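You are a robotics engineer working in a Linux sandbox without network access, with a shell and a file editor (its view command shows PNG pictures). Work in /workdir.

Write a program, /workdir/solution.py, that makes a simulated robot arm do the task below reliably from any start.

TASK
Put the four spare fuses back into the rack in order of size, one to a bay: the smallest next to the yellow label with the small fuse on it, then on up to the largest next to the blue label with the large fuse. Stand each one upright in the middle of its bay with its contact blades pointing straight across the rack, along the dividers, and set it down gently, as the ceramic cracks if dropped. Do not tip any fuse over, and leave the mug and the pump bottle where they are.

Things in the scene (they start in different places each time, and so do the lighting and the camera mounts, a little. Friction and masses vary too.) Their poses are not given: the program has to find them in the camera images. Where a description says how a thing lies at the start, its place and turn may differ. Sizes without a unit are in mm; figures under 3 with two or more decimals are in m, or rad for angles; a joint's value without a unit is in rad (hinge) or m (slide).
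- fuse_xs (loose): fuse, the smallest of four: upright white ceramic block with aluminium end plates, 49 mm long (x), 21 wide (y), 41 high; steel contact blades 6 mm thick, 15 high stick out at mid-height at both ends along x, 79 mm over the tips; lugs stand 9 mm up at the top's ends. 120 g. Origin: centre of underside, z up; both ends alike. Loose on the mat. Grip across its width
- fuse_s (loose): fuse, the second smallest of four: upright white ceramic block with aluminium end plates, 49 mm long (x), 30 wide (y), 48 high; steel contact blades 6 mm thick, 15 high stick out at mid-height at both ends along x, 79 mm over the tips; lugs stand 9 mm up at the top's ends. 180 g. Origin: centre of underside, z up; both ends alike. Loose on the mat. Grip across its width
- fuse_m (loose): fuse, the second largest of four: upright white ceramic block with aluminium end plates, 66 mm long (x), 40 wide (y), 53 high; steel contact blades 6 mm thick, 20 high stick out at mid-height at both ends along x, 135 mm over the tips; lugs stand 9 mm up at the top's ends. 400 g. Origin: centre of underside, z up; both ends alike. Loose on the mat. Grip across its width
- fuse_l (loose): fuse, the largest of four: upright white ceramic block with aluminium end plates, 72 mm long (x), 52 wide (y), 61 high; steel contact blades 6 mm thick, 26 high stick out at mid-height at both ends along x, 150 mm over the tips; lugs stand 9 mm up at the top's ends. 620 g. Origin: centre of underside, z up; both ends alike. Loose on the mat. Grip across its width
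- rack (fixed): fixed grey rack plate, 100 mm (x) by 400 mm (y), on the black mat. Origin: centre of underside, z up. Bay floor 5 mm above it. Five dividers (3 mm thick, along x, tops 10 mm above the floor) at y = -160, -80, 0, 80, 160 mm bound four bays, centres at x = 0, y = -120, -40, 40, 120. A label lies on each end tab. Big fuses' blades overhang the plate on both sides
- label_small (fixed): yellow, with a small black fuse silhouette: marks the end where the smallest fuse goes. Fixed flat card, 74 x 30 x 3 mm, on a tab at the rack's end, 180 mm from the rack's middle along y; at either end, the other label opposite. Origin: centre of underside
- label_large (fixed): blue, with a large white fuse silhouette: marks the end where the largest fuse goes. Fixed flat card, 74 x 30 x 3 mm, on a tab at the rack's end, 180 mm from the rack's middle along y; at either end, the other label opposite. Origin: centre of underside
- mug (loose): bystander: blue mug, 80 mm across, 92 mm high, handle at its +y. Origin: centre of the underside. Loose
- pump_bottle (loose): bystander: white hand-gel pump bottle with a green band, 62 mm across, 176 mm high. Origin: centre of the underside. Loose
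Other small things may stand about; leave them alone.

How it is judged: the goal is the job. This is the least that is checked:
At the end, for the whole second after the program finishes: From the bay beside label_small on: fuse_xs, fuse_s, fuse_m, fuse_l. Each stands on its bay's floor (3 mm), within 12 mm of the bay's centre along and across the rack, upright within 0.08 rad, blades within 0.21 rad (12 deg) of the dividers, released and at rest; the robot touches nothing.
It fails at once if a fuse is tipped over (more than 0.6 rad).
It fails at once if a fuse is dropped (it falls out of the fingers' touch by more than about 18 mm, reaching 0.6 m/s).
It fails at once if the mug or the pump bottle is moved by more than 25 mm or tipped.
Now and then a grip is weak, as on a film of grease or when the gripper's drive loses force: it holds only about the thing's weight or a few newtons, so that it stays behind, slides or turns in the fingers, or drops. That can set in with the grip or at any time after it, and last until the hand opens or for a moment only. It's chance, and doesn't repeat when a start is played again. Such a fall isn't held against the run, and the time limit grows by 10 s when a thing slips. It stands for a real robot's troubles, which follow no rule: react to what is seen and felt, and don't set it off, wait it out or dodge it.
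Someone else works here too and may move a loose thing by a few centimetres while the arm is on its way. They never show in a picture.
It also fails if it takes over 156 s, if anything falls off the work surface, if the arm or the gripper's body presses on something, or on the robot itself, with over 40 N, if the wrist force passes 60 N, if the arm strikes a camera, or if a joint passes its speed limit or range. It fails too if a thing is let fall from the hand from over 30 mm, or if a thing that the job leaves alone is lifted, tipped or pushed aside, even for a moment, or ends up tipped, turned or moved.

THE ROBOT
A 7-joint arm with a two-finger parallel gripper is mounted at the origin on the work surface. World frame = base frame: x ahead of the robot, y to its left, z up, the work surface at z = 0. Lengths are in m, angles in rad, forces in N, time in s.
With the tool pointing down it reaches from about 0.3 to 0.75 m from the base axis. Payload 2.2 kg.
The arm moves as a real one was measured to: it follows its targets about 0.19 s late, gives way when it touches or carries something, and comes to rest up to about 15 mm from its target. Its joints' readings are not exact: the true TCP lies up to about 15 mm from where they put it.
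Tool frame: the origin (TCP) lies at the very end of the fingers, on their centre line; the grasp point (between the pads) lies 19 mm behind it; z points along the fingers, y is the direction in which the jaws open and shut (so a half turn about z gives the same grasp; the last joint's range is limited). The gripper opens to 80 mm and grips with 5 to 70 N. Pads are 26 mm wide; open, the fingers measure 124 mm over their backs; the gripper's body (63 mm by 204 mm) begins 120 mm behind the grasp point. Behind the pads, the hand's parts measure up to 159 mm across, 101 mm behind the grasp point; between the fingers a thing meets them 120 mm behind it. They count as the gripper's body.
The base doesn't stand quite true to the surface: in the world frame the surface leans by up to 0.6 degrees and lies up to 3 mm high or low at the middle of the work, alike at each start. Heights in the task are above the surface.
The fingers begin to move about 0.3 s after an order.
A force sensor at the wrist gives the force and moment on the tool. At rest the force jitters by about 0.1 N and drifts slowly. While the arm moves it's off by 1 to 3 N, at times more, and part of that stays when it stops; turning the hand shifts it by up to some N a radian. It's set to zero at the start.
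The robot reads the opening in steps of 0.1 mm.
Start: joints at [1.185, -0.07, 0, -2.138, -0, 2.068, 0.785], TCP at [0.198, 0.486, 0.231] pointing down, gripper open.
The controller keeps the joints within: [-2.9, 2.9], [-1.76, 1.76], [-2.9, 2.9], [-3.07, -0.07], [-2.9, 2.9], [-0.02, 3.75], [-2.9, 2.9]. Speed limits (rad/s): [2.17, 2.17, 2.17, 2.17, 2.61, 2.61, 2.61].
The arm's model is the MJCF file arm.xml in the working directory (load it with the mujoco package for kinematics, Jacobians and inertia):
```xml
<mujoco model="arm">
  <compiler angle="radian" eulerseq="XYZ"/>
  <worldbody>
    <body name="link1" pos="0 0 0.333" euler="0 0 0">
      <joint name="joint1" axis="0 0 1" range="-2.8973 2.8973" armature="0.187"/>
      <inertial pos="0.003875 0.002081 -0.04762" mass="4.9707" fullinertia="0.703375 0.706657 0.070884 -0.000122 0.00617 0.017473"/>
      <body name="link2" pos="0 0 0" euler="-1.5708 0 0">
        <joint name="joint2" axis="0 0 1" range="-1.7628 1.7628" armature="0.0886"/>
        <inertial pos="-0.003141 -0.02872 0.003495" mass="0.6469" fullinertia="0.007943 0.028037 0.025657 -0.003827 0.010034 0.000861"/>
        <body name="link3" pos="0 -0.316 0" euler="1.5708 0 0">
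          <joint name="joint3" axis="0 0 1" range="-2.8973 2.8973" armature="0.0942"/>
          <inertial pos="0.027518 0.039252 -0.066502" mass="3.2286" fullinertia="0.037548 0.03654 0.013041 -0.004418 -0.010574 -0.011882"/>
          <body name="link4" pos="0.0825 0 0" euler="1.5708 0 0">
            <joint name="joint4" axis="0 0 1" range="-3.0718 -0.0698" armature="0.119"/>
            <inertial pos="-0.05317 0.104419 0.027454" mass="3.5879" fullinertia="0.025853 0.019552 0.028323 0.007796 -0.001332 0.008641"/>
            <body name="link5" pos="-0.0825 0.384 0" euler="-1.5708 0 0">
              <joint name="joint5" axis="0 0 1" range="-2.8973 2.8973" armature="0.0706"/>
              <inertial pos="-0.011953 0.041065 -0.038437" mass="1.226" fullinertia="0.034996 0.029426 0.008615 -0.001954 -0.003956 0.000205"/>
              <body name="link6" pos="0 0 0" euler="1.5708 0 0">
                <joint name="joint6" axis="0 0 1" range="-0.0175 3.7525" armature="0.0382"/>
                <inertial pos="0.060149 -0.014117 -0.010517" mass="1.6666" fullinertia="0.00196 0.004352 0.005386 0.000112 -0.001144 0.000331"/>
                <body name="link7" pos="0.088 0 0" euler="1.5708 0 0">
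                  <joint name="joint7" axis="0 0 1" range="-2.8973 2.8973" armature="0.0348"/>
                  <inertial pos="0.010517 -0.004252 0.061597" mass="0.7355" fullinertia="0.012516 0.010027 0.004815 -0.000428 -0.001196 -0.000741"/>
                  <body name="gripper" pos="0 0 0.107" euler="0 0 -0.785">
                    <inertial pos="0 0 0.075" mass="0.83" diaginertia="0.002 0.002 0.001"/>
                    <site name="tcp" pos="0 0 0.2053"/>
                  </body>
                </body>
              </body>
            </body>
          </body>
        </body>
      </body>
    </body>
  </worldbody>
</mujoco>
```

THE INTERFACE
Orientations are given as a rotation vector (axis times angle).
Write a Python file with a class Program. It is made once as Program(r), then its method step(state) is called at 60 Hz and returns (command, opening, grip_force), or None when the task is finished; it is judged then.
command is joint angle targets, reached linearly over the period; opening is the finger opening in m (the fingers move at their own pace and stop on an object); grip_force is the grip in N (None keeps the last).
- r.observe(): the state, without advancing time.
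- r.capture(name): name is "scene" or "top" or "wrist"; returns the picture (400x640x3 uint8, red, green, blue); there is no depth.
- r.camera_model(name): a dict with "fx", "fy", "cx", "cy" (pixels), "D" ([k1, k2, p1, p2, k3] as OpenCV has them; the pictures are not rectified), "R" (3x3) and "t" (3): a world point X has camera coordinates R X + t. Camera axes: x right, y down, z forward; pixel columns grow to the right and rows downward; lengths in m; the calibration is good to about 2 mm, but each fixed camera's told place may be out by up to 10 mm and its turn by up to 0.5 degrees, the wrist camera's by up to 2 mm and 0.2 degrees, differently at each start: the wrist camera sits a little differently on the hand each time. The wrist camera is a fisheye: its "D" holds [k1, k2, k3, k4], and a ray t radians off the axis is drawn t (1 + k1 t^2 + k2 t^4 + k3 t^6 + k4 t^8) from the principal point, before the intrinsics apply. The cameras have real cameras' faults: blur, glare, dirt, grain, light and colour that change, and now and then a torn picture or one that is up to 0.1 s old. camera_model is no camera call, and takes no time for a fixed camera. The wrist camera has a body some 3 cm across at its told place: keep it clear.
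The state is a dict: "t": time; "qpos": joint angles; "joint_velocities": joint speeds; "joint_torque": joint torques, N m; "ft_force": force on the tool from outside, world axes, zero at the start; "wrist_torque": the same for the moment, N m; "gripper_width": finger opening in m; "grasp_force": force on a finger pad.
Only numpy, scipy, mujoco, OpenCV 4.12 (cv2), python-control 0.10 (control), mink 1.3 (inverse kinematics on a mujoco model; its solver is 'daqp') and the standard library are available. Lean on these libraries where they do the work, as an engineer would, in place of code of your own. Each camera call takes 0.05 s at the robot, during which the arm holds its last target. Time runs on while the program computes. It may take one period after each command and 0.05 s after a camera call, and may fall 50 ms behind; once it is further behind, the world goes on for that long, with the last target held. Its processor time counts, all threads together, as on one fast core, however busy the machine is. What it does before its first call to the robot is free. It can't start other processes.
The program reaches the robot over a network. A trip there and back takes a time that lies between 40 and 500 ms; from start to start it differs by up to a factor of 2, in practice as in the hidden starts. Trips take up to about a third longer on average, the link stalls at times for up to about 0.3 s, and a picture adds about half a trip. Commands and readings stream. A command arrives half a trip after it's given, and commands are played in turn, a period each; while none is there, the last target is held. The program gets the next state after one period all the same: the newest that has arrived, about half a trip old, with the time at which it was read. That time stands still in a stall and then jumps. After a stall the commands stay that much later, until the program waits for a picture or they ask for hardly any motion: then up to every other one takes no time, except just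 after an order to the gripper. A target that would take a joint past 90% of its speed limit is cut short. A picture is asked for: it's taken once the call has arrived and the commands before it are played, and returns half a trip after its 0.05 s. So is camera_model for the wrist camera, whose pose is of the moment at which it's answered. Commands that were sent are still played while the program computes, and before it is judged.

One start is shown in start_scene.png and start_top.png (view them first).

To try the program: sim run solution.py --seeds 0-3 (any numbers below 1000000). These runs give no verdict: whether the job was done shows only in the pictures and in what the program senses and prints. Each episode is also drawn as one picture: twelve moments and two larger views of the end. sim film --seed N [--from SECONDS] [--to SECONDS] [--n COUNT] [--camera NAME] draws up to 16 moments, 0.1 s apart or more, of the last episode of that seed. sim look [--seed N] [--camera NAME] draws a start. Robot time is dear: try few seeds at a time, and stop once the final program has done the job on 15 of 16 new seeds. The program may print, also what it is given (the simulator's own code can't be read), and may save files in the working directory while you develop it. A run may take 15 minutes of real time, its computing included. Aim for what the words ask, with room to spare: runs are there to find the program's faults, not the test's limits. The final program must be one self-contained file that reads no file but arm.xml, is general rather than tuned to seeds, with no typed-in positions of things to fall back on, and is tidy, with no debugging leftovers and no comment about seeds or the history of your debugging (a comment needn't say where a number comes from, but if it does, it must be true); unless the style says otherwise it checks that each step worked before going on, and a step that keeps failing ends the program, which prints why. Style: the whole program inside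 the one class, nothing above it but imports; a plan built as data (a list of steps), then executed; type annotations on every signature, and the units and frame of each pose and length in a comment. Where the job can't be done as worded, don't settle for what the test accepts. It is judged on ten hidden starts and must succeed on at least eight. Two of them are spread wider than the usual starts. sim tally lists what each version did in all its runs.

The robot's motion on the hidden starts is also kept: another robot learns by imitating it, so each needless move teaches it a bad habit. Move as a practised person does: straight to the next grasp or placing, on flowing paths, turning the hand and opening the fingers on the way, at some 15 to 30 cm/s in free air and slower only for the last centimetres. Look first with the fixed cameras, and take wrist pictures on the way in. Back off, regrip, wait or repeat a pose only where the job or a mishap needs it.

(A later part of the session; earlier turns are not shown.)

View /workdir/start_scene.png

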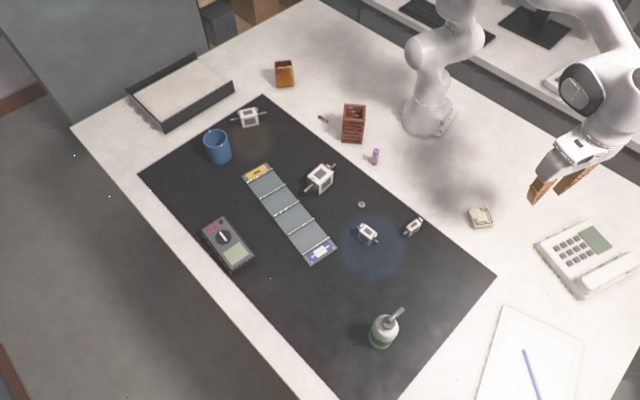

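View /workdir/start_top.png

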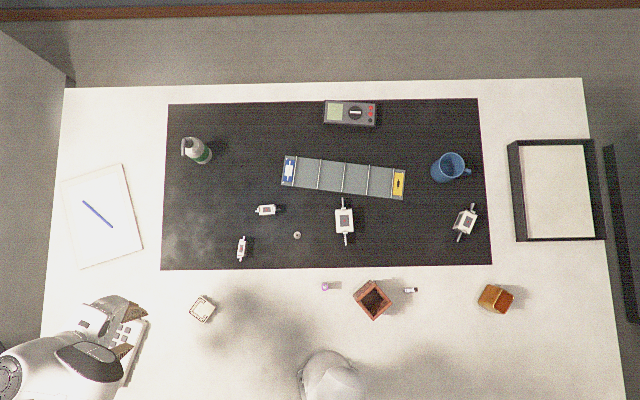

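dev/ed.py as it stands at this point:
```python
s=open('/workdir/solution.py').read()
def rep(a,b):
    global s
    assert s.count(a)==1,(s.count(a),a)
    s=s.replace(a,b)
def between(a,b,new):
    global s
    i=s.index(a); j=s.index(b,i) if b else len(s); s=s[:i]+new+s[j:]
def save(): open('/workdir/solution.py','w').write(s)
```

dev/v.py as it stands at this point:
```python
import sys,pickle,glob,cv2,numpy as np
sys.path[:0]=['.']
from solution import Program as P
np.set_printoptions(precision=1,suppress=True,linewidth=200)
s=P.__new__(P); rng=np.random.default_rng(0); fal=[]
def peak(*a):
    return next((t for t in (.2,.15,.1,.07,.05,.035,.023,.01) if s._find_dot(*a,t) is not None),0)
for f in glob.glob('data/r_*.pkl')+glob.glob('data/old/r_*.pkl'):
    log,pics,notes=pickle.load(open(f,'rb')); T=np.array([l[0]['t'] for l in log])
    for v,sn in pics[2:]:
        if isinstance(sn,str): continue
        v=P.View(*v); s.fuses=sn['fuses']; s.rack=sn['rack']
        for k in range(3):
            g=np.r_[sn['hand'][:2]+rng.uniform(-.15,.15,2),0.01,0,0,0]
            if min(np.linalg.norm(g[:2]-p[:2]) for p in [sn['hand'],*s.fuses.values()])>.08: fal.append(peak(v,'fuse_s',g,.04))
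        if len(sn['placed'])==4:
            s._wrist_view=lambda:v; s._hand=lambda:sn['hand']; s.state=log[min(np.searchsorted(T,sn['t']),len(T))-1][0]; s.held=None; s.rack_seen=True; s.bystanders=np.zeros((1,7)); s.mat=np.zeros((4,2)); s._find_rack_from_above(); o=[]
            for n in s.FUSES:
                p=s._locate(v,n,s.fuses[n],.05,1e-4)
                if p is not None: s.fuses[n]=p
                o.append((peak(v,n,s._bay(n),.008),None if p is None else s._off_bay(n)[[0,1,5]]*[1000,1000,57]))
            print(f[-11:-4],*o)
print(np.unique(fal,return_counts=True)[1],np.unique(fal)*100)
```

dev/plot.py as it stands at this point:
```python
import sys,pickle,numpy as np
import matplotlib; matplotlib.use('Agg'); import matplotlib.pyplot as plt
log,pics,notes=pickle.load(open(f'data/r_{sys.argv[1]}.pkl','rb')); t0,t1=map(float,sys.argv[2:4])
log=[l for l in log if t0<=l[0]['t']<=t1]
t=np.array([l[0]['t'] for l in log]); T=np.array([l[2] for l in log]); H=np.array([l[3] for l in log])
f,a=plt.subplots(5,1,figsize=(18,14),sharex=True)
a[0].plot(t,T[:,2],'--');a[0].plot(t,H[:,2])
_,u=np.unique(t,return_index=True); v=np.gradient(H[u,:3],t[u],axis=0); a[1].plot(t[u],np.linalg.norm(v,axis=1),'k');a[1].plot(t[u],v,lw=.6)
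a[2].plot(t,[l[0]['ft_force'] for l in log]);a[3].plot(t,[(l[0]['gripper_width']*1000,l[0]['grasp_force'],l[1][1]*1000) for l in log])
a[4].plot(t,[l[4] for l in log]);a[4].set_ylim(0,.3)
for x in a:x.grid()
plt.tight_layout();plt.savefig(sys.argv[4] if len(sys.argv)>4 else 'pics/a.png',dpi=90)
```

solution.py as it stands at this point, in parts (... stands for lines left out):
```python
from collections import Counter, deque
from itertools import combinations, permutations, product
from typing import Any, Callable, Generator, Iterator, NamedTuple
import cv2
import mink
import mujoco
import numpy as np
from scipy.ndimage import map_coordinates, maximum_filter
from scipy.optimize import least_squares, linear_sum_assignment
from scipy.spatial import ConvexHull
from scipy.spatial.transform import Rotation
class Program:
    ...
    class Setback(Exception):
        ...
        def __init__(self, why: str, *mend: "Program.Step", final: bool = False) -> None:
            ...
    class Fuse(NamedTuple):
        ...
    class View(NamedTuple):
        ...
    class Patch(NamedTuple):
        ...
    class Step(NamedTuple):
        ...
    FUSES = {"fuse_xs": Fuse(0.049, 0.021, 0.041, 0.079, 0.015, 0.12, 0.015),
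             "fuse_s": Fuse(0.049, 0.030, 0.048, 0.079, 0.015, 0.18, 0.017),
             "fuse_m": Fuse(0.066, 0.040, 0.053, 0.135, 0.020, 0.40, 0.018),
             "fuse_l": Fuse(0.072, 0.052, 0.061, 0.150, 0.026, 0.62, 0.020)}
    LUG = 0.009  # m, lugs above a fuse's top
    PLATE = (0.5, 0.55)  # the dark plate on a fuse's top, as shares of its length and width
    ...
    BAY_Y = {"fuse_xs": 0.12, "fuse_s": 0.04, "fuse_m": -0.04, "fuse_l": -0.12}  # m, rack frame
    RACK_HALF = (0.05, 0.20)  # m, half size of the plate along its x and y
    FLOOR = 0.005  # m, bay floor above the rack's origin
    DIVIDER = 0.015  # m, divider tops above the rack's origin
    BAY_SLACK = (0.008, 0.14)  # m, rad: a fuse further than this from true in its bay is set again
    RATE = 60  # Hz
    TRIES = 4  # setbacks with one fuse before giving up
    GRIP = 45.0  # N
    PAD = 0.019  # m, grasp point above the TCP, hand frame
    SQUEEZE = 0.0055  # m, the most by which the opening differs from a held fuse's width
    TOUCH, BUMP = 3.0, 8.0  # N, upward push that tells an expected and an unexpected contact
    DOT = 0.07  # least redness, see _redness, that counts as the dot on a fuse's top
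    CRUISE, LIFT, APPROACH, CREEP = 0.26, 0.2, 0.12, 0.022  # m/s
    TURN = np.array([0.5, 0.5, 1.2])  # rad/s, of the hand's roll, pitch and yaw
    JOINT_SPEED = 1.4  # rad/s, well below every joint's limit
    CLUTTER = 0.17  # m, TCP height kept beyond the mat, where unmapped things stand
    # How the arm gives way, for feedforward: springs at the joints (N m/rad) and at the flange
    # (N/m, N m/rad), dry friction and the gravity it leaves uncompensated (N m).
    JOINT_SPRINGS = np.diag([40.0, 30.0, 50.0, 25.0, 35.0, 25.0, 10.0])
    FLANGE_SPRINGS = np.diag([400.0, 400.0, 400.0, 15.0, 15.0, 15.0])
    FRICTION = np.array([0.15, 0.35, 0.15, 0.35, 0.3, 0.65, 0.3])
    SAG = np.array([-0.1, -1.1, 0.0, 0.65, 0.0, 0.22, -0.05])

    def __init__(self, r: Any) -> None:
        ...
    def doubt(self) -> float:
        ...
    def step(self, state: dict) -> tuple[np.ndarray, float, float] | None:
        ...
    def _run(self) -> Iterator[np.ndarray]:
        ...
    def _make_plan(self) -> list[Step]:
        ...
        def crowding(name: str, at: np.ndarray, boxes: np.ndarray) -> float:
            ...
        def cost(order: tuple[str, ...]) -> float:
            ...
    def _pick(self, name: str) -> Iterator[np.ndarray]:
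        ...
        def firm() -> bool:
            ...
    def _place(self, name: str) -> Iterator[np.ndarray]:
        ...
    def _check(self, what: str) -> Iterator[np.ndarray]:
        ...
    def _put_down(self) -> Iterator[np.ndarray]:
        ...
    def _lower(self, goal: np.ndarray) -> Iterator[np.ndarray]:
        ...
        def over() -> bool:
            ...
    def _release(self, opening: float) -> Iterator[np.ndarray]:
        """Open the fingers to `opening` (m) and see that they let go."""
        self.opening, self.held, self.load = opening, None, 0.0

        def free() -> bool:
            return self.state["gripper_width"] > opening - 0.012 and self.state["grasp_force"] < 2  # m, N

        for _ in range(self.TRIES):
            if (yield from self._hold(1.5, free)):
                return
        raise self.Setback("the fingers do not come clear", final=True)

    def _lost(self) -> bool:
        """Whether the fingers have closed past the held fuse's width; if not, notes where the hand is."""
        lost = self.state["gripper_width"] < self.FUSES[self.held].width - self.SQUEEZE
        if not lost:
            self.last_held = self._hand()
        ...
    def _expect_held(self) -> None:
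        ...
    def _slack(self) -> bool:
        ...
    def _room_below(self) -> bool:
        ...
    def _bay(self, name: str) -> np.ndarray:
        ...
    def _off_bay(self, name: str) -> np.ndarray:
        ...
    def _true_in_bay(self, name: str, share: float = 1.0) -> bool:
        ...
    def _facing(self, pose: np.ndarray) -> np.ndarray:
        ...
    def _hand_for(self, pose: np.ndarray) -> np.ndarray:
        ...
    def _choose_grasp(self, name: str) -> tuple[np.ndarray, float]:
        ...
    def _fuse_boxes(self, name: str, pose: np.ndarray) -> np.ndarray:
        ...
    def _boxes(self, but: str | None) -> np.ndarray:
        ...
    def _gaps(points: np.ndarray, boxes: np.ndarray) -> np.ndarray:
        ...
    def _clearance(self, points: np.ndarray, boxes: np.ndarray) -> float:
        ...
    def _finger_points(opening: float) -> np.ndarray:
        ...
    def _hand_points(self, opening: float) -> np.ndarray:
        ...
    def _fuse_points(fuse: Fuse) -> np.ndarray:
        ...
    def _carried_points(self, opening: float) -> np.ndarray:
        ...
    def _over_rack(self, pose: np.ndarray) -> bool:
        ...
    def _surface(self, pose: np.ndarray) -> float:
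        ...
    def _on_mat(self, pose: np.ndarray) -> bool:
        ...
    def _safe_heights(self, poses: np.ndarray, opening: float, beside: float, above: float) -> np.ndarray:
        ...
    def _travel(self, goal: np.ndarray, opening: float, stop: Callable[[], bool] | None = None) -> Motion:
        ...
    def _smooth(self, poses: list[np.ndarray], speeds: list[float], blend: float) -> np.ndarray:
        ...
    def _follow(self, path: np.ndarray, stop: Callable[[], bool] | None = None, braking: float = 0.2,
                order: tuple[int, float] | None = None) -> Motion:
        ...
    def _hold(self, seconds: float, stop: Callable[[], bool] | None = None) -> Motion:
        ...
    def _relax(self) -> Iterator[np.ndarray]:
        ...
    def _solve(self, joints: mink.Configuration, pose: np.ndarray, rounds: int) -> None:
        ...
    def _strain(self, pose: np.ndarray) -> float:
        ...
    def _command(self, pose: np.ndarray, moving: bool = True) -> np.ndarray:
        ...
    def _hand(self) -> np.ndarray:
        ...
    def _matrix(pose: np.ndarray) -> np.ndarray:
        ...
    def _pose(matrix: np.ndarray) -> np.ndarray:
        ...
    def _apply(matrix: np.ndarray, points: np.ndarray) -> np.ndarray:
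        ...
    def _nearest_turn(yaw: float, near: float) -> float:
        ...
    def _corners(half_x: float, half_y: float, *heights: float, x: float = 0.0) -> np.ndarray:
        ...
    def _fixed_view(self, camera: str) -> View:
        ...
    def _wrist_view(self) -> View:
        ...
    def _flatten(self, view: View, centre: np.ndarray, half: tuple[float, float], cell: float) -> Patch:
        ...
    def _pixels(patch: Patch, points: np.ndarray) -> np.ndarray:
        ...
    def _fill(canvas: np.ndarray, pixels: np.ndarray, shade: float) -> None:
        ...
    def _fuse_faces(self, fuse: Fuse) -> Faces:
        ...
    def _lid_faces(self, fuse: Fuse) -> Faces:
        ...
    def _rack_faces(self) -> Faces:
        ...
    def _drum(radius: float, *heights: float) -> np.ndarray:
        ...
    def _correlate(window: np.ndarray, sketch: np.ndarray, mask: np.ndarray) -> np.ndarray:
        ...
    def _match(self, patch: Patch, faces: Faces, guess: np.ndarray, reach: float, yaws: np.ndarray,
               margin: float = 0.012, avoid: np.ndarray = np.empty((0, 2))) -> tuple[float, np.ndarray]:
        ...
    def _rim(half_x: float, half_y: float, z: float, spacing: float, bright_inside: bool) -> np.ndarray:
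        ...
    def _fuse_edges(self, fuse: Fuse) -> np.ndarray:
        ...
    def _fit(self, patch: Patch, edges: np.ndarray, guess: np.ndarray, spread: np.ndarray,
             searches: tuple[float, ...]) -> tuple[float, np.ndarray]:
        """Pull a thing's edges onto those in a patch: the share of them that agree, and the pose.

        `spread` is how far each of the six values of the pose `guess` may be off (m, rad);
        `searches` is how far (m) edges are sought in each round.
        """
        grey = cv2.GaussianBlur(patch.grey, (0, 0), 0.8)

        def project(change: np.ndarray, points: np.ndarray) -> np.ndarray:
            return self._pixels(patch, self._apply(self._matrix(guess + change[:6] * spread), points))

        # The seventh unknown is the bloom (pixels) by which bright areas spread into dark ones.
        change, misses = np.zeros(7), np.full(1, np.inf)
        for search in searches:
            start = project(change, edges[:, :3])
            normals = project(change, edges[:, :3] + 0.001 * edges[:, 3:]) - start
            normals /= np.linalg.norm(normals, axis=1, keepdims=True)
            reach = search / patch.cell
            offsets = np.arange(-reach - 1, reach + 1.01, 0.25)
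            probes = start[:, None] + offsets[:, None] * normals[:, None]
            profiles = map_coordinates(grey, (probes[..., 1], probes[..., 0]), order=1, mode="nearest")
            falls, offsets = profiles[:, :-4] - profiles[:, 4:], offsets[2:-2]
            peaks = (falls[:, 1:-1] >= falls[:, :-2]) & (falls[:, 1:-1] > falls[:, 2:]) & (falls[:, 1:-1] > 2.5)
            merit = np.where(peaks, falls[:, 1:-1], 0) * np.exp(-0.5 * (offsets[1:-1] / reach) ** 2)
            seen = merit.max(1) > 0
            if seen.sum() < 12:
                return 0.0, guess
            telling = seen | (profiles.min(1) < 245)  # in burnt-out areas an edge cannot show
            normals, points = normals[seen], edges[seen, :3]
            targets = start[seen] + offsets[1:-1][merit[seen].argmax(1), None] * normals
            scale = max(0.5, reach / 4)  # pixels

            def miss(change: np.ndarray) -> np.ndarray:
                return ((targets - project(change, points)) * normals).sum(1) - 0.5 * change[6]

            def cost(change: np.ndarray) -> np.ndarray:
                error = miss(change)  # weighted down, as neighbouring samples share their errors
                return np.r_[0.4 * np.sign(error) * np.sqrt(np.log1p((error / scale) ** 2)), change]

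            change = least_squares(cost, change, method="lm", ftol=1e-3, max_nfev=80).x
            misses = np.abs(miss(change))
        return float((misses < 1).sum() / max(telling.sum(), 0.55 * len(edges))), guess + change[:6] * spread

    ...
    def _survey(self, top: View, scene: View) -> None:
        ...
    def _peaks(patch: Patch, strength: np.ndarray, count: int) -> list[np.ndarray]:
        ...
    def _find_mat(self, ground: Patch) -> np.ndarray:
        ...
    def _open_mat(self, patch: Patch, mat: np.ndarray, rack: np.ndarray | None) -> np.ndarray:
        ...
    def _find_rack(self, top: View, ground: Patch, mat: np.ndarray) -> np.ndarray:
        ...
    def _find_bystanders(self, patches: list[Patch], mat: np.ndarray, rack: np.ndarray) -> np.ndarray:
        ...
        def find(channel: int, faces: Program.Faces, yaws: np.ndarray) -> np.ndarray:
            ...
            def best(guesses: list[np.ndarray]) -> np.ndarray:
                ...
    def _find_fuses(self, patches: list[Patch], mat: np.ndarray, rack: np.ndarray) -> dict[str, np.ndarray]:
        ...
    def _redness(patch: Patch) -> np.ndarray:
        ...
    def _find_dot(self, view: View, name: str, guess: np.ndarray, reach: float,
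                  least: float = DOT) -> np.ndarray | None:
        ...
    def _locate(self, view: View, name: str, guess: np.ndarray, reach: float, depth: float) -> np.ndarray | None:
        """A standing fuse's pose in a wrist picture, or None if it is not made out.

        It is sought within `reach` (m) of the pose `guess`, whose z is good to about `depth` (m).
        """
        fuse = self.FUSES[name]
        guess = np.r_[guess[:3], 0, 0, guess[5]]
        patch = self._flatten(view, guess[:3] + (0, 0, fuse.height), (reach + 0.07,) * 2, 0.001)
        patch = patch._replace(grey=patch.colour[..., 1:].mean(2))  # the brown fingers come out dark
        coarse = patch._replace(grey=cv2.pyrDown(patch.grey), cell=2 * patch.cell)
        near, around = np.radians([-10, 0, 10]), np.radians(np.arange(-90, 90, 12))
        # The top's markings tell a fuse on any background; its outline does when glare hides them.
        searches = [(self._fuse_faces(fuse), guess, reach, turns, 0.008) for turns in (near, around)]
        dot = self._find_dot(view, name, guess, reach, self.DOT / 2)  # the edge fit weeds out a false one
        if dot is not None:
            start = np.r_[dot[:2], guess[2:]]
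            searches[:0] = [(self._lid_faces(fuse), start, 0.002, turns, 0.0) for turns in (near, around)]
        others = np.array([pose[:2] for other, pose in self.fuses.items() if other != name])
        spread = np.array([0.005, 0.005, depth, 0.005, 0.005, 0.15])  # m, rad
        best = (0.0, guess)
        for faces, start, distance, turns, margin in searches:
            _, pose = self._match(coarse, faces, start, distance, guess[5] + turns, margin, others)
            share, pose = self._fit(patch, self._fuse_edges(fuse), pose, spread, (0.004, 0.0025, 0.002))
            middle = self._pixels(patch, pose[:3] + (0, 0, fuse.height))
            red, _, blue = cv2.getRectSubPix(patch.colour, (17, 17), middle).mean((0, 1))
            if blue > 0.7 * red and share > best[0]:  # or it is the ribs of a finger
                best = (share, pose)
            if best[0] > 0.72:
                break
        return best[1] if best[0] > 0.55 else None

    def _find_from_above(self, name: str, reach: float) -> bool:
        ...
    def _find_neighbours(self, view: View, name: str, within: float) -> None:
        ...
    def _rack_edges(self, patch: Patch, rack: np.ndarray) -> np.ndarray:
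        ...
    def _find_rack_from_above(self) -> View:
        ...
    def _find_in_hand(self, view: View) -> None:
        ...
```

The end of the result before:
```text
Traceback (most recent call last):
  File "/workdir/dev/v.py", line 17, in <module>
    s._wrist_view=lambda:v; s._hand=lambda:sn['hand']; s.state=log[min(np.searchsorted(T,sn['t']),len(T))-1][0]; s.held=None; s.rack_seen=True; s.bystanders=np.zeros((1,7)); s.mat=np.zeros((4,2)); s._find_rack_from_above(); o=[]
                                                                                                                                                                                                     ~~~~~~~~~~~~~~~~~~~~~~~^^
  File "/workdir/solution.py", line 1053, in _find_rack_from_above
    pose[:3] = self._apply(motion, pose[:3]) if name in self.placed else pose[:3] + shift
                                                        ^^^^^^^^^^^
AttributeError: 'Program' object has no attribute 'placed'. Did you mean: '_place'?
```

```bash
cd /workdir; sed -i "s/s.held=None;/s.held=None; s.placed=sn['placed'];/" dev/v.py; OMP_NUM_THREADS=1 python dev/v.py | sed 's/array//g'; awk 'length>120' solution.py
```

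```text
-0.0284 (0.1, ([-0.9, -0.7,  1.8])) (0.1, ([-3.4, -0.3, -0.1])) (0.15, ([1., 1., 0.])) (0.2, ([1.6, 1.5, 0.5]))
-0.0284 (0.15, ([ 0.7, -2. , -0.6])) (0.15, ([-3.7, -0.3,  0. ])) (0.1, ([ 0.6,  1.1, -0.7])) (0.1, ([ 1.6,  1.2, -0.3]))
-0.0180 (0.05, None) (0.07, ([ 3.2,  0.9, -0.9])) (0.1, ([ 4.3,  2. , -1.7])) (0.2, ([-0.4,  0.6,  0.1]))
-0.0180 (0.2, ([-0.7,  1.6, -0.6])) (0.2, ([ 2.9,  0.6, -1.3])) (0.2, ([ 4.4,  0.9, -0.7])) (0.2, ([-0.1, -0.8,  1. ]))
-0.0305 (0.2, ([-0.9, -0.1, -0.7])) (0.2, ([3. , 0.9, 0.4])) (0.2, ([-0.2,  1.2, -0. ])) (0.2, ([-0.5, -0.1,  1.3]))
-0.0010 (0.2, ([-0.8,  0.9,  0.1])) (0.2, ([-2.3,  2. ,  0.1])) (0.2, ([-0.1,  2.6, -0. ])) (0.2, ([-0.1,  1.3, -0.4]))
-0.0227 (0.1, ([-1.8,  0.2,  0. ])) (0.15, ([ 4.3,  0.9, -0.4])) (0.2, ([ 4.1, -3.2, -0.4])) (0.15, ([ 2.6, -1.6,  0.4]))
-0.0133 (0.1, ([-0.8,  1. , -1.3])) (0.15, ([ 3.3,  3.1, -1.4])) (0.2, ([ 2.5, -0.4, -0.1])) (0.2, ([ 0.5,  0.6, -0.3]))
-0.0056 (0.2, ([ 1.5, -1.3, -1.7])) (0.2, ([-0.2, -0.3,  0.3])) (0.2, ([-0.2,  1.2,  0.7])) (0.2, ([ 1.5,  1.5, -0.6]))
_0.0138 (0.1, ([-1.5,  1.6,  2.7])) (0.15, ([-2.6,  1.2,  0.7])) (0.2, ([ 1.2, -2.9,  1. ])) (0.2, ([-1.4,  0.1,  1. ]))
_0.0138 (0.15, ([-1.3,  0.2,  1.5])) (0.2, ([-2.3, -0.2,  0.5])) (0.2, ([-1.7,  0.3,  0.7])) (0.2, ([-0.8, -0.1,  0.8]))
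_0.0138 (0.2, ([ 1.5, -0.3,  0.6])) (0.2, ([-1.3, -2.6, -0.5])) (0.2, ([0.1, 3.3, 0.6])) (0.2, ([1.3, 8.8, 0.5]))
-0.0060 (0.07, ([-0.2,  0.2,  0.3])) (0.2, ([-0.1,  0.4, -0.2])) (0.2, ([ 2.3, -2.2, -0.1])) (0.2, ([-3.7, -0.3,  1.2]))
-0.0036 (0.2, ([-0.1, -0.3, -2.1])) (0.2, ([-3. ,  2. , -0.9])) (0.2, ([-2.9,  0.5,  0.2])) (0.2, ([-1.8,  1. ,  0.4]))
[122  95  41  13   1   1   1   7] [ 0.   1.   2.3  3.5  7.  10.  15.  20. ]
```

```bash
cd /workdir; cat > dev/e11.py <<'E'
from ed import *
rep('''in searches:
            _, pose = self._match(coarse''','''in searches:
            if best[0] > (0.6 if margin else 0.72):  # the outline alone is the easier to mistake
                break
            _, pose = self._match(coarse''')
rep('''            if best[0] > 0.72:
                break
''','')
save()
E
(cd dev; python e11.py); OMP_NUM_THREADS=1 python dev/v.py | sed 's/array//g' | grep 0138; md5sum solution.py; sim run solution.py --seeds 200-203
```

```text
_0.0138 (0.1, ([-1.5,  1.6,  2.7])) (0.15, ([-2.6,  1.2,  0.7])) (0.2, ([ 1.2, -2.9,  1. ])) (0.2, ([-1.4,  0.1,  1. ]))
_0.0138 (0.15, ([-1.3,  0.2,  1.5])) (0.2, ([-2.3, -0.2,  0.5])) (0.2, ([-1.7,  0.3,  0.7])) (0.2, ([-0.8, -0.1,  0.8]))
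_0.0138 (0.2, ([ 1.5, -0.3,  0.6])) (0.2, ([-1.3, -2.6, -0.5])) (0.2, ([0.1, 3.3, 0.6])) (0.2, ([1.3, 8.8, 0.5]))
e911e2bbe2ed121f27dce6bdcd60acf5  solution.py
seed 200: ran (40.28 s, 0.54 s of it while the program computed)
  peaks (forces smoothed over 0.04 s; joint_speed as a share of its limit): {'wrist_N': 6.69, 'joint_speed': 0.54}
  printed:
    fuse_xs: +3.7 mm across, +2.1 mm along, -0.6 deg off
    fuse_s: +2.0 mm across, +1.8 mm along, -1.3 deg off
    fuse_m: -1.4 mm across, -0.9 mm along, +1.4 deg off
    fuse_l: -0.1 mm across, -0.1 mm along, -0.5 deg off
    done: the four fuses stand in their bays
seed 201: ran (39.3 s, 0.53 s of it while the program computed)
  peaks (forces smoothed over 0.04 s; joint_speed as a share of its limit): {'wrist_N': 6.48, 'joint_speed': 0.54}
  printed:
    fuse_xs: -0.7 mm across, -0.5 mm along, -0.5 deg off
    fuse_s: -2.7 mm across, +2.5 mm along, -1.3 deg off
    fuse_m: +3.3 mm across, +1.2 mm along, -1.8 deg off
    fuse_l: -2.0 mm across, -0.4 mm along, -0.0 deg off
    done: the four fuses stand in their bays
seed 202: ran (49.3 s, 0.72 s of it while the program computed)
  peaks (forces smoothed over 0.04 s; joint_speed as a share of its limit): {'wrist_N': 6.54, 'joint_speed': 0.48}
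  printed:
    25.2 s: place fuse_xs: the grip went slack, so it was set down
    30.7 s: place fuse_xs: the grip went slack, so it was set down
    fuse_xs: +3.3 mm across, -0.8 mm along, -0.8 deg off
    fuse_s: -1.0 mm across, -1.3 mm along, -0.1 deg off
    fuse_m: +3.1 mm across, +0.0 mm along, +0.0 deg off
    fuse_l: +5.0 mm across, +0.9 mm along, -1.3 deg off
    done: the four fuses stand in their bays
seed 203: ran (54.34 s, 0.86 s of it while the program computed)
  peaks (forces smoothed over 0.04 s; joint_speed as a share of its limit): {'wrist_N': 8.9, 'joint_speed': 0.5}; upsets: ['fuse_xs was moved 23 mm at 4.9 s']
  printed:
    10.0 s: place fuse_s: the grip went slack, so it was set down
    17.0 s: place fuse_s: the grip went slack, so it was set down
    fuse_xs: -0.0 mm across, -1.3 mm along, -1.2 deg off
    fuse_s: -2.7 mm across, +0.7 mm along, -1.3 deg off
    fuse_m: -0.2 mm across, +0.7 mm along, -0.4 deg off
    fuse_l: -0.9 mm across, -0.1 mm along, -0.4 deg off
    done: the four fuses stand in their bays
seed 200 drawn, picture: /workdir/pics/film_48_200.png
seed 201 drawn, picture: /workdir/pics/film_48_201.png
seed 202 drawn, picture: /workdir/pics/film_48_202.png
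seed 203 drawn, picture: /workdir/pics/film_48_203.png
4 run
```

```bash
cd /workdir; cat > dev/v2.py <<'E'
import sys,pickle,glob,numpy as np,cv2
sys.path[:0]=['.']
from solution import Program as P
np.set_printoptions(precision=4,suppress=True,linewidth=220)
for f in glob.glob('data/r_*.pkl')+glob.glob('data/old/r_*.pkl'):
    log=pickle.load(open(f,'rb'))[0]; F=np.array([l[0]['grasp_force'] for l in log]); O=np.array([l[1][1] for l in log]); out=[]; k=0
    while k<len(F)-20:
        if O[k]==0 and F[k]>31.5:
            out.append(round(float(F[k:k+7].min())))
            while k<len(F) and (O[k]==0 or F[k]>0): k+=1
        k+=1
    print(f[-11:-4],out)
log,pics,notes=pickle.load(open('data/old/r_0.0138.pkl','rb')); v,sn=pics[-1]; v=P.View(*v); s=P.__new__(P); s.fuses=sn['fuses']; s.rack=sn['rack']
s._wrist_view=lambda:v; s._hand=lambda:sn['hand']; s.state=log[-1][0]; s.held=None; s.placed=sn['placed']; s.rack_seen=True; s.bystanders=np.zeros((1,7)); s.mat=np.zeros((4,2)); s._find_rack_from_above()
print(s.fuses['fuse_l'],s._bay('fuse_l'),s._find_dot(v,'fuse_l',s._bay('fuse_l'),.02),s._locate(v,'fuse_l',s.fuses['fuse_l'],.05,1e-4))
E
python dev/v2.py
```

```text
-0.0284 [41, 44, 45, 45, 38, 41, 45]
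-0.0180 [45, 45, 45, 45, 45]
-0.0305 [45, 45, 45, 41]
-0.0010 [45, 45, 45, 45]
-0.0227 [44, 38, 45, 45]
-0.0133 [41, 45, 45, 45, 45, 45]
_0.0088 [45, 45]
-0.0213 [45]
-0.0056 [42, 45, 45, 39, 45]
_0.0138 [45, 45, 45, 45, 43, 45, 32, 45, 45]
-0.0060 [45, 38, 45, 45, 38]
-0.0113 [45, 45, 45, 44]
-0.0036 [44, 45, 45, 45]
[ 0.6159 -0.1528  0.0306 -0.0009 -0.0041  0.1553] [ 0.6148 -0.161   0.0174  0.      0.      0.1466] [ 0.6128 -0.165   0.0784] [ 0.6148 -0.1521  0.0306  0.0026 -0.0012  0.1556]
```

```bash
cd /workdir; cat > dev/e12.py <<'E'
from ed import *
rep("TRIES = 4 ","TRIES = 6 ")
rep("# (N/m, N m/rad), dry friction and the gravity it leaves uncompensated (N m).","# (N/m, N m/rad), and the torques (N m) added against dry friction and against sag.")
rep('''        for _ in range(self.TRIES):
            if (yield from self._hold(1.5, free)):
                return
        raise self.Setback("the fingers do not come clear", final=True)
''','''        if not (yield from self._hold(5.0, free)):
            raise self.Setback("the fingers do not come clear", final=True)
''')
save()
E
(cd dev; python e12.py); python - <<'E'
import ast
t=ast.parse(open('/workdir/solution.py').read())
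print([type(n).__name__ for n in t.body if not isinstance(n,(ast.Import,ast.ImportFrom))])
F=[n for n in ast.walk(t) if isinstance(n,ast.FunctionDef)]
print('unannotated',[n.name for n in F if n.returns is None or any(a.annotation is None and a.arg!='self' for a in n.args.args+n.args.kwonlyargs)])
src=open('/workdir/solution.py').read(); print('unused',[n.name for n in F if src.count(n.name)<2])
E
grep -n -i -E 'seed|debug|note\(|dbg|pickle' solution.py; md5sum solution.py; sim run solution.py --seeds 300-303; sim run solution.py --seeds 304-307
```

```text
['ClassDef']
unannotated []
unused []
b78ce799e80f09795fd3082f9c0f5238  solution.py
seed 300: ran (40.1 s, 0.34 s of it while the program computed)
  peaks (forces smoothed over 0.04 s; joint_speed as a share of its limit): {'wrist_N': 6.9, 'joint_speed': 0.54}; upsets: ['fuse_xs was moved 15 mm at 2.5 s']
  printed:
    fuse_xs: +3.0 mm across, -1.7 mm along, -1.0 deg off
    fuse_s: +3.1 mm across, +0.4 mm along, -1.5 deg off
    fuse_m: +1.7 mm across, +1.2 mm along, -1.8 deg off
    fuse_l: -1.6 mm across, +1.4 mm along, -1.7 deg off
    done: the four fuses stand in their bays
seed 301: ran (39.0 s, 0.72 s of it while the program computed)
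  peaks (forces smoothed over 0.04 s; joint_speed as a share of its limit): {'wrist_N': 7.18, 'joint_speed': 0.47}; upsets: ['fuse_xs was moved 23 mm at 6.9 s']
  printed:
    fuse_xs: +1.3 mm across, +2.0 mm along, -1.1 deg off
    fuse_s: -0.2 mm across, +0.7 mm along, -0.6 deg off
    fuse_m: -1.7 mm across, +1.4 mm along, -0.9 deg off
    fuse_l: +1.6 mm across, +1.5 mm along, -0.7 deg off
    done: the four fuses stand in their bays
seed 302: ran (51.79 s, 0.72 s of it while the program computed)
  peaks (forces smoothed over 0.04 s; joint_speed as a share of its limit): {'wrist_N': 8.06, 'joint_speed': 0.55}; upsets: ['fuse_xs was moved 35 mm at 7.1 s']
  printed:
    17.4 s: place fuse_xs: the grip went slack, so it was set down
    24.2 s: place fuse_xs: the grip went slack, so it was set down
    fuse_xs: +4.2 mm across, -1.5 mm along, -1.3 deg off
    fuse_s: +2.5 mm across, -0.8 mm along, -0.4 deg off
    fuse_m: +0.9 mm across, -1.7 mm along, -1.0 deg off
    fuse_l: +1.7 mm across, -1.1 mm along, -1.5 deg off
    done: the four fuses stand in their bays
seed 303: ran (38.83 s, 0.93 s of it while the program computed)
  peaks (forces smoothed over 0.04 s; joint_speed as a share of its limit): {'wrist_N': 6.1, 'joint_speed': 0.54}
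  printed:
    fuse_xs: +2.1 mm across, -3.3 mm along, -0.1 deg off
    fuse_s: +1.2 mm across, +1.1 mm along, -0.6 deg off
    fuse_m: +2.8 mm across, +1.1 mm along, -1.6 deg off
    fuse_l: -3.1 mm across, +1.5 mm along, -1.0 deg off
    done: the four fuses stand in their bays
seed 300 drawn, picture: /workdir/pics/film_52_300.png
seed 301 drawn, picture: /workdir/pics/film_52_301.png
seed 302 drawn, picture: /workdir/pics/film_52_302.png
seed 303 drawn, picture: /workdir/pics/film_52_303.png
4 run
seed 304: ran (50.05 s, 0.46 s of it while the program computed)
  peaks (forces smoothed over 0.04 s; joint_speed as a share of its limit): {'wrist_N': 6.92, 'joint_speed': 0.5}
  printed:
    9.3 s: place fuse_xs: the grip went slack, so it was set down
    fuse_xs: -0.2 mm across, +2.3 mm along, +0.1 deg off
    fuse_s: +3.0 mm across, +0.3 mm along, +0.0 deg off
    fuse_m: +1.7 mm across, -1.9 mm along, +0.3 deg off
    fuse_l: +2.6 mm across, +2.7 mm along, +0.7 deg off
    done: the four fuses stand in their bays
seed 305: ran (39.65 s, 0.56 s of it while the program computed)
  peaks (forces smoothed over 0.04 s; joint_speed as a share of its limit): {'wrist_N': 6.96, 'joint_speed': 0.46}; upsets: ['fuse_xs was moved 32 mm at 6.9 s']
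  printed:
    fuse_xs: -0.9 mm across, -2.9 mm along, +1.0 deg off
    fuse_s: -3.3 mm across, -1.2 mm along, +0.4 deg off
    fuse_m: +4.2 mm across, -1.6 mm along, -0.6 deg off
    fuse_l: +4.1 mm across, -1.2 mm along, -0.3 deg off
    done: the four fuses stand in their bays
seed 306: ran (48.93 s, 0.66 s of it while the program computed)
  peaks (forces smoothed over 0.04 s; joint_speed as a share of its limit): {'wrist_N': 8.58, 'joint_speed': 0.54}; upsets: ['fuse_xs was moved 31 mm at 7.4 s']
  printed:
    37.7 s: place fuse_m: the grip went slack, so it was set down
    fuse_xs: +0.4 mm across, -0.1 mm along, +0.1 deg off
    fuse_s: +2.4 mm across, -0.8 mm along, -1.0 deg off
    fuse_m: -0.5 mm across, -1.5 mm along, -0.0 deg off
    fuse_l: -0.3 mm across, +1.4 mm along, -0.9 deg off
    done: the four fuses stand in their bays
seed 307: ran (40.53 s, 0.45 s of it while the program computed)
  peaks (forces smoothed over 0.04 s; joint_speed as a share of its limit): {'wrist_N': 7.05, 'joint_speed': 0.48}
  printed:
    fuse_xs: +2.8 mm across, -2.8 mm along, +0.8 deg off
    fuse_s: -1.0 mm across, -2.2 mm along, +0.8 deg off
    fuse_m: +6.2 mm across, -2.2 mm along, -0.9 deg off
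    fuse_l: -0.7 mm across, -2.2 mm along, -1.0 deg off
    done: the four fuses stand in their bays
seed 304 drawn, picture: /workdir/pics/film_56_304.png
seed 305 drawn, picture: /workdir/pics/film_56_305.png
seed 306 drawn, picture: /workdir/pics/film_56_306.png
seed 307 drawn, picture: /workdir/pics/film_56_307.png
4 run
```

```bash
cd /workdir; sim run solution.py --seeds 308-311; sim run solution.py --seeds 312-315; sim tally | tail -6; md5sum solution.py; python - <<'E'
import cv2,glob,numpy as np
ims=[]
for s in range(300,316):
    im=cv2.imread(sorted(glob.glob(f'pics/film_*_{s}.png'))[-1])[800:1000,60:540].copy(); cv2.putText(im,str(s),(5,20),0,.7,(0,255,255),2); ims.append(im)
cv2.imwrite('pics/a.png',np.vstack([np.hstack(ims[i:i+4]) for i in range(0,16,4)]))
E
```

View /workdir/pics/a.png

```text
seed 308: ran (40.13 s, 0.41 s of it while the program computed)
  peaks (forces smoothed over 0.04 s; joint_speed as a share of its limit): {'wrist_N': 6.19, 'joint_speed': 0.54}; upsets: ['fuse_xs was moved 21 mm at 9.6 s']
  printed:
    fuse_xs: +3.2 mm across, +4.0 mm along, -0.8 deg off
    fuse_s: -3.2 mm across, -1.3 mm along, -0.7 deg off
    fuse_m: +1.0 mm across, +2.6 mm along, -0.1 deg off
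    fuse_l: -1.1 mm across, +2.1 mm along, +0.1 deg off
    done: the four fuses stand in their bays
seed 309: ran (38.53 s, 0.45 s of it while the program computed)
  peaks (forces smoothed over 0.04 s; joint_speed as a share of its limit): {'wrist_N': 7.75, 'joint_speed': 0.46}
  printed:
    fuse_xs: +0.3 mm across, -0.1 mm along, -1.8 deg off
    fuse_s: +1.3 mm across, +0.8 mm along, -1.2 deg off
    fuse_m: +1.2 mm across, -2.2 mm along, -1.3 deg off
    fuse_l: +1.5 mm across, -2.0 mm along, +0.1 deg off
    done: the four fuses stand in their bays
seed 310: ran (37.52 s, 0.57 s of it while the program computed)
  peaks (forces smoothed over 0.04 s; joint_speed as a share of its limit): {'wrist_N': 8.75, 'joint_speed': 0.54}
  printed:
    fuse_xs: +1.5 mm across, +2.0 mm along, -2.3 deg off
    fuse_s: +2.7 mm across, +1.1 mm along, -1.4 deg off
    fuse_m: +0.4 mm across, +0.6 mm along, -1.4 deg off
    fuse_l: +0.8 mm across, -0.8 mm along, -0.2 deg off
    done: the four fuses stand in their bays
seed 311: ran (36.84 s, 0.53 s of it while the program computed)
  peaks (forces smoothed over 0.04 s; joint_speed as a share of its limit): {'wrist_N': 6.56, 'joint_speed': 0.54}
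  printed:
    fuse_xs: +1.1 mm across, +1.3 mm along, -0.9 deg off
    fuse_s: +2.9 mm across, +0.4 mm along, -0.7 deg off
    fuse_m: +1.7 mm across, -0.5 mm along, -0.8 deg off
    fuse_l: +4.2 mm across, +0.3 mm along, -0.4 deg off
    done: the four fuses stand in their bays
seed 308 drawn, picture: /workdir/pics/film_60_308.png
seed 309 drawn, picture: /workdir/pics/film_60_309.png
seed 310 drawn, picture: /workdir/pics/film_60_310.png
seed 311 drawn, picture: /workdir/pics/film_60_311.png
4 run
seed 312: ran (39.63 s, 0.47 s of it while the program computed)
  peaks (forces smoothed over 0.04 s; joint_speed as a share of its limit): {'wrist_N': 7.0, 'joint_speed': 0.54}; upsets: ['fuse_xs was moved 31 mm at 6.7 s']
  printed:
    fuse_xs: -1.0 mm across, -2.6 mm along, +0.6 deg off
    fuse_s: -0.5 mm across, -2.4 mm along, -0.3 deg off
    fuse_m: -3.8 mm across, -0.7 mm along, -0.6 deg off
    fuse_l: +3.3 mm across, -2.5 mm along, -2.1 deg off
    done: the four fuses stand in their bays
seed 313: ran (46.01 s, 0.78 s of it while the program computed)
  peaks (forces smoothed over 0.04 s; joint_speed as a share of its limit): {'wrist_N': 7.04, 'joint_speed': 0.45}; upsets: ['fuse_xs was moved 16 mm at 14.8 s']
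  printed:
    8.6 s: place fuse_m: the grip went slack, so it was set down
    fuse_xs: -1.3 mm across, +0.5 mm along, +0.5 deg off
    fuse_s: +2.0 mm across, +1.8 mm along, -0.1 deg off
    fuse_m: -2.0 mm across, +1.5 mm along, -0.7 deg off
    fuse_l: +3.3 mm across, +0.1 mm along, -0.2 deg off
    done: the four fuses stand in their bays
seed 314: ran (40.07 s, 0.78 s of it while the program computed)
  peaks (forces smoothed over 0.04 s; joint_speed as a share of its limit): {'wrist_N': 8.64, 'joint_speed': 0.54}; upsets: ['fuse_xs was moved 18 mm at 6.6 s']
  printed:
    fuse_xs: +0.6 mm across, +2.0 mm along, -1.3 deg off
    fuse_s: -0.1 mm across, +2.7 mm along, -2.4 deg off
    fuse_m: +3.2 mm across, +2.9 mm along, -0.7 deg off
    fuse_l: -1.2 mm across, +1.0 mm along, -0.4 deg off
    done: the four fuses stand in their bays
seed 315: ran (45.22 s, 0.78 s of it while the program computed)
  peaks (forces smoothed over 0.04 s; joint_speed as a share of its limit): {'wrist_N': 7.05, 'joint_speed': 0.47}
  printed:
    18.9 s: place fuse_s: the grip went slack, so it was set down
    fuse_xs: -3.3 mm across, -0.2 mm along, -1.8 deg off
    fuse_s: +1.0 mm across, +0.7 mm along, -0.4 deg off
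    fuse_m: +3.5 mm across, -2.2 mm along, -1.4 deg off
    fuse_l: +3.2 mm across, -0.7 mm along, -0.6 deg off
    done: the four fuses stand in their bays
seed 312 drawn, picture: /workdir/pics/film_64_312.png
seed 313 drawn, picture: /workdir/pics/film_64_313.png
seed 314 drawn, picture: /workdir/pics/film_64_314.png
seed 315 drawn, picture: /workdir/pics/film_64_315.png
4 run
version 7, dev/slack.py: 3 runs, on seeds 19-21; peak wrist force 13 N, highest fall 0 mm, largest shift of a thing to be left alone 0 mm
version 8, dev/drop.py: 2 runs, on seeds 22-23; peak wrist force 4 N, highest fall 59 mm, largest shift of a thing to be left alone 0 mm
version 9, solution.py: 8 runs, on seeds 100-107; peak wrist force 9 N, highest fall 0 mm, largest shift of a thing to be left alone 0 mm
version 10, dev/logged.py: 2 runs, on seeds 104,107; peak wrist force 8 N, highest fall 7 mm, largest shift of a thing to be left alone 0 mm
version 11, solution.py: 4 runs, on seeds 200-203; peak wrist force 9 N, highest fall 0 mm, largest shift of a thing to be left alone 0 mm
version 12, solution.py as it stands: 16 runs, on seeds 300-315; peak wrist force 9 N, highest fall 0 mm, largest shift of a thing to be left alone 0 mm
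b78ce799e80f09795fd3082f9c0f5238  solution.py
```

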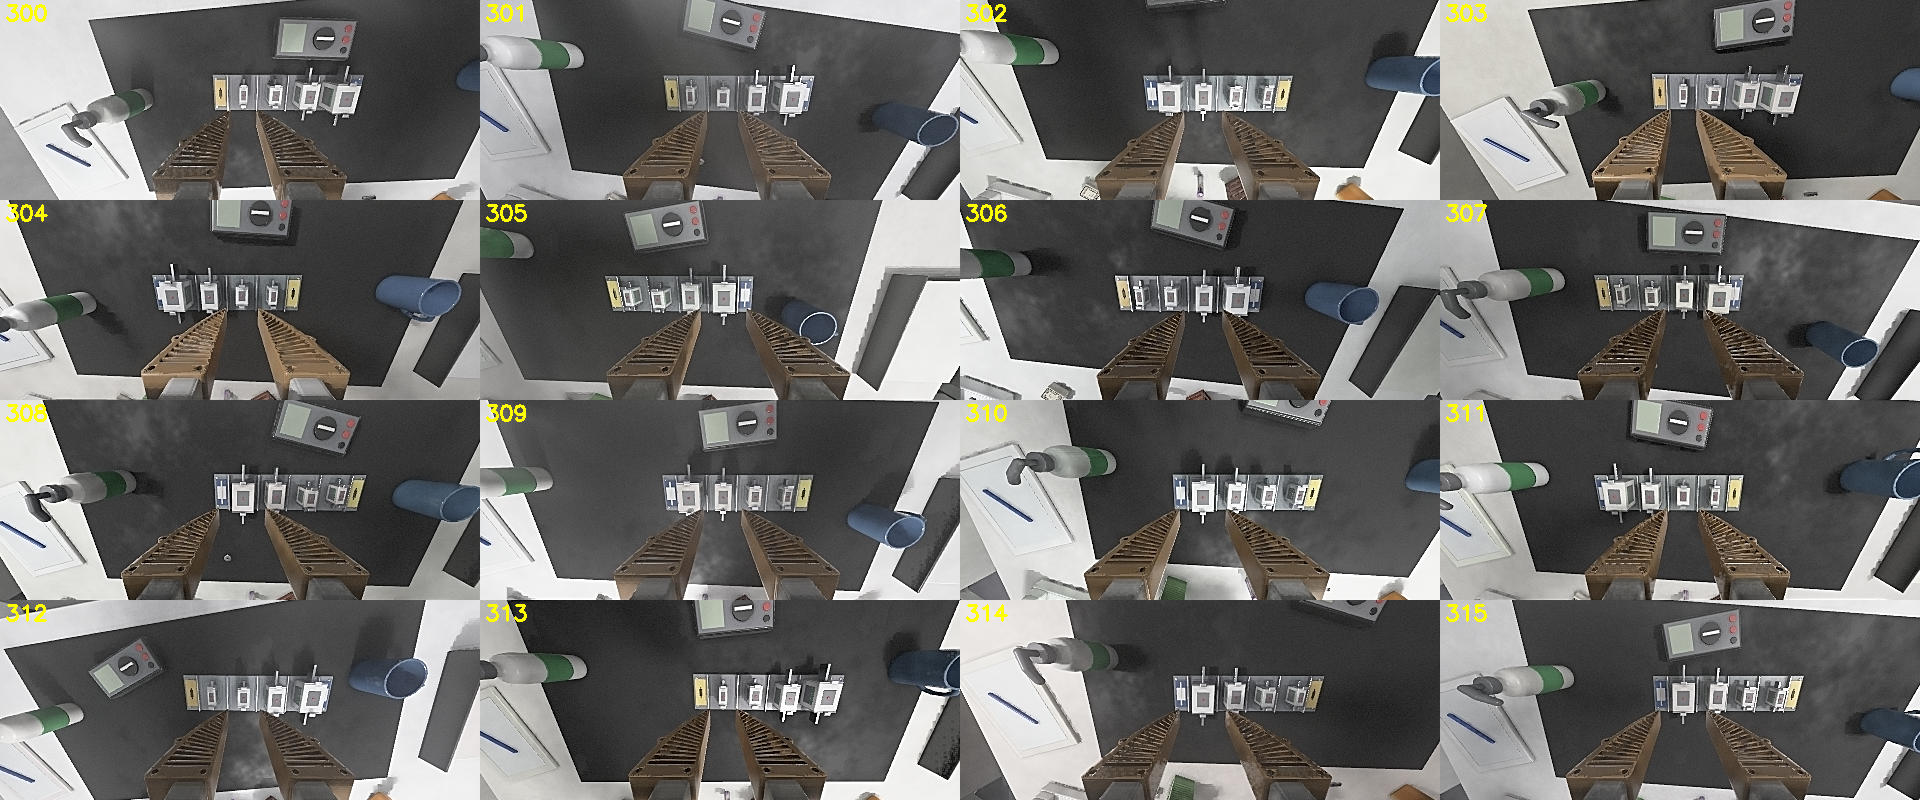

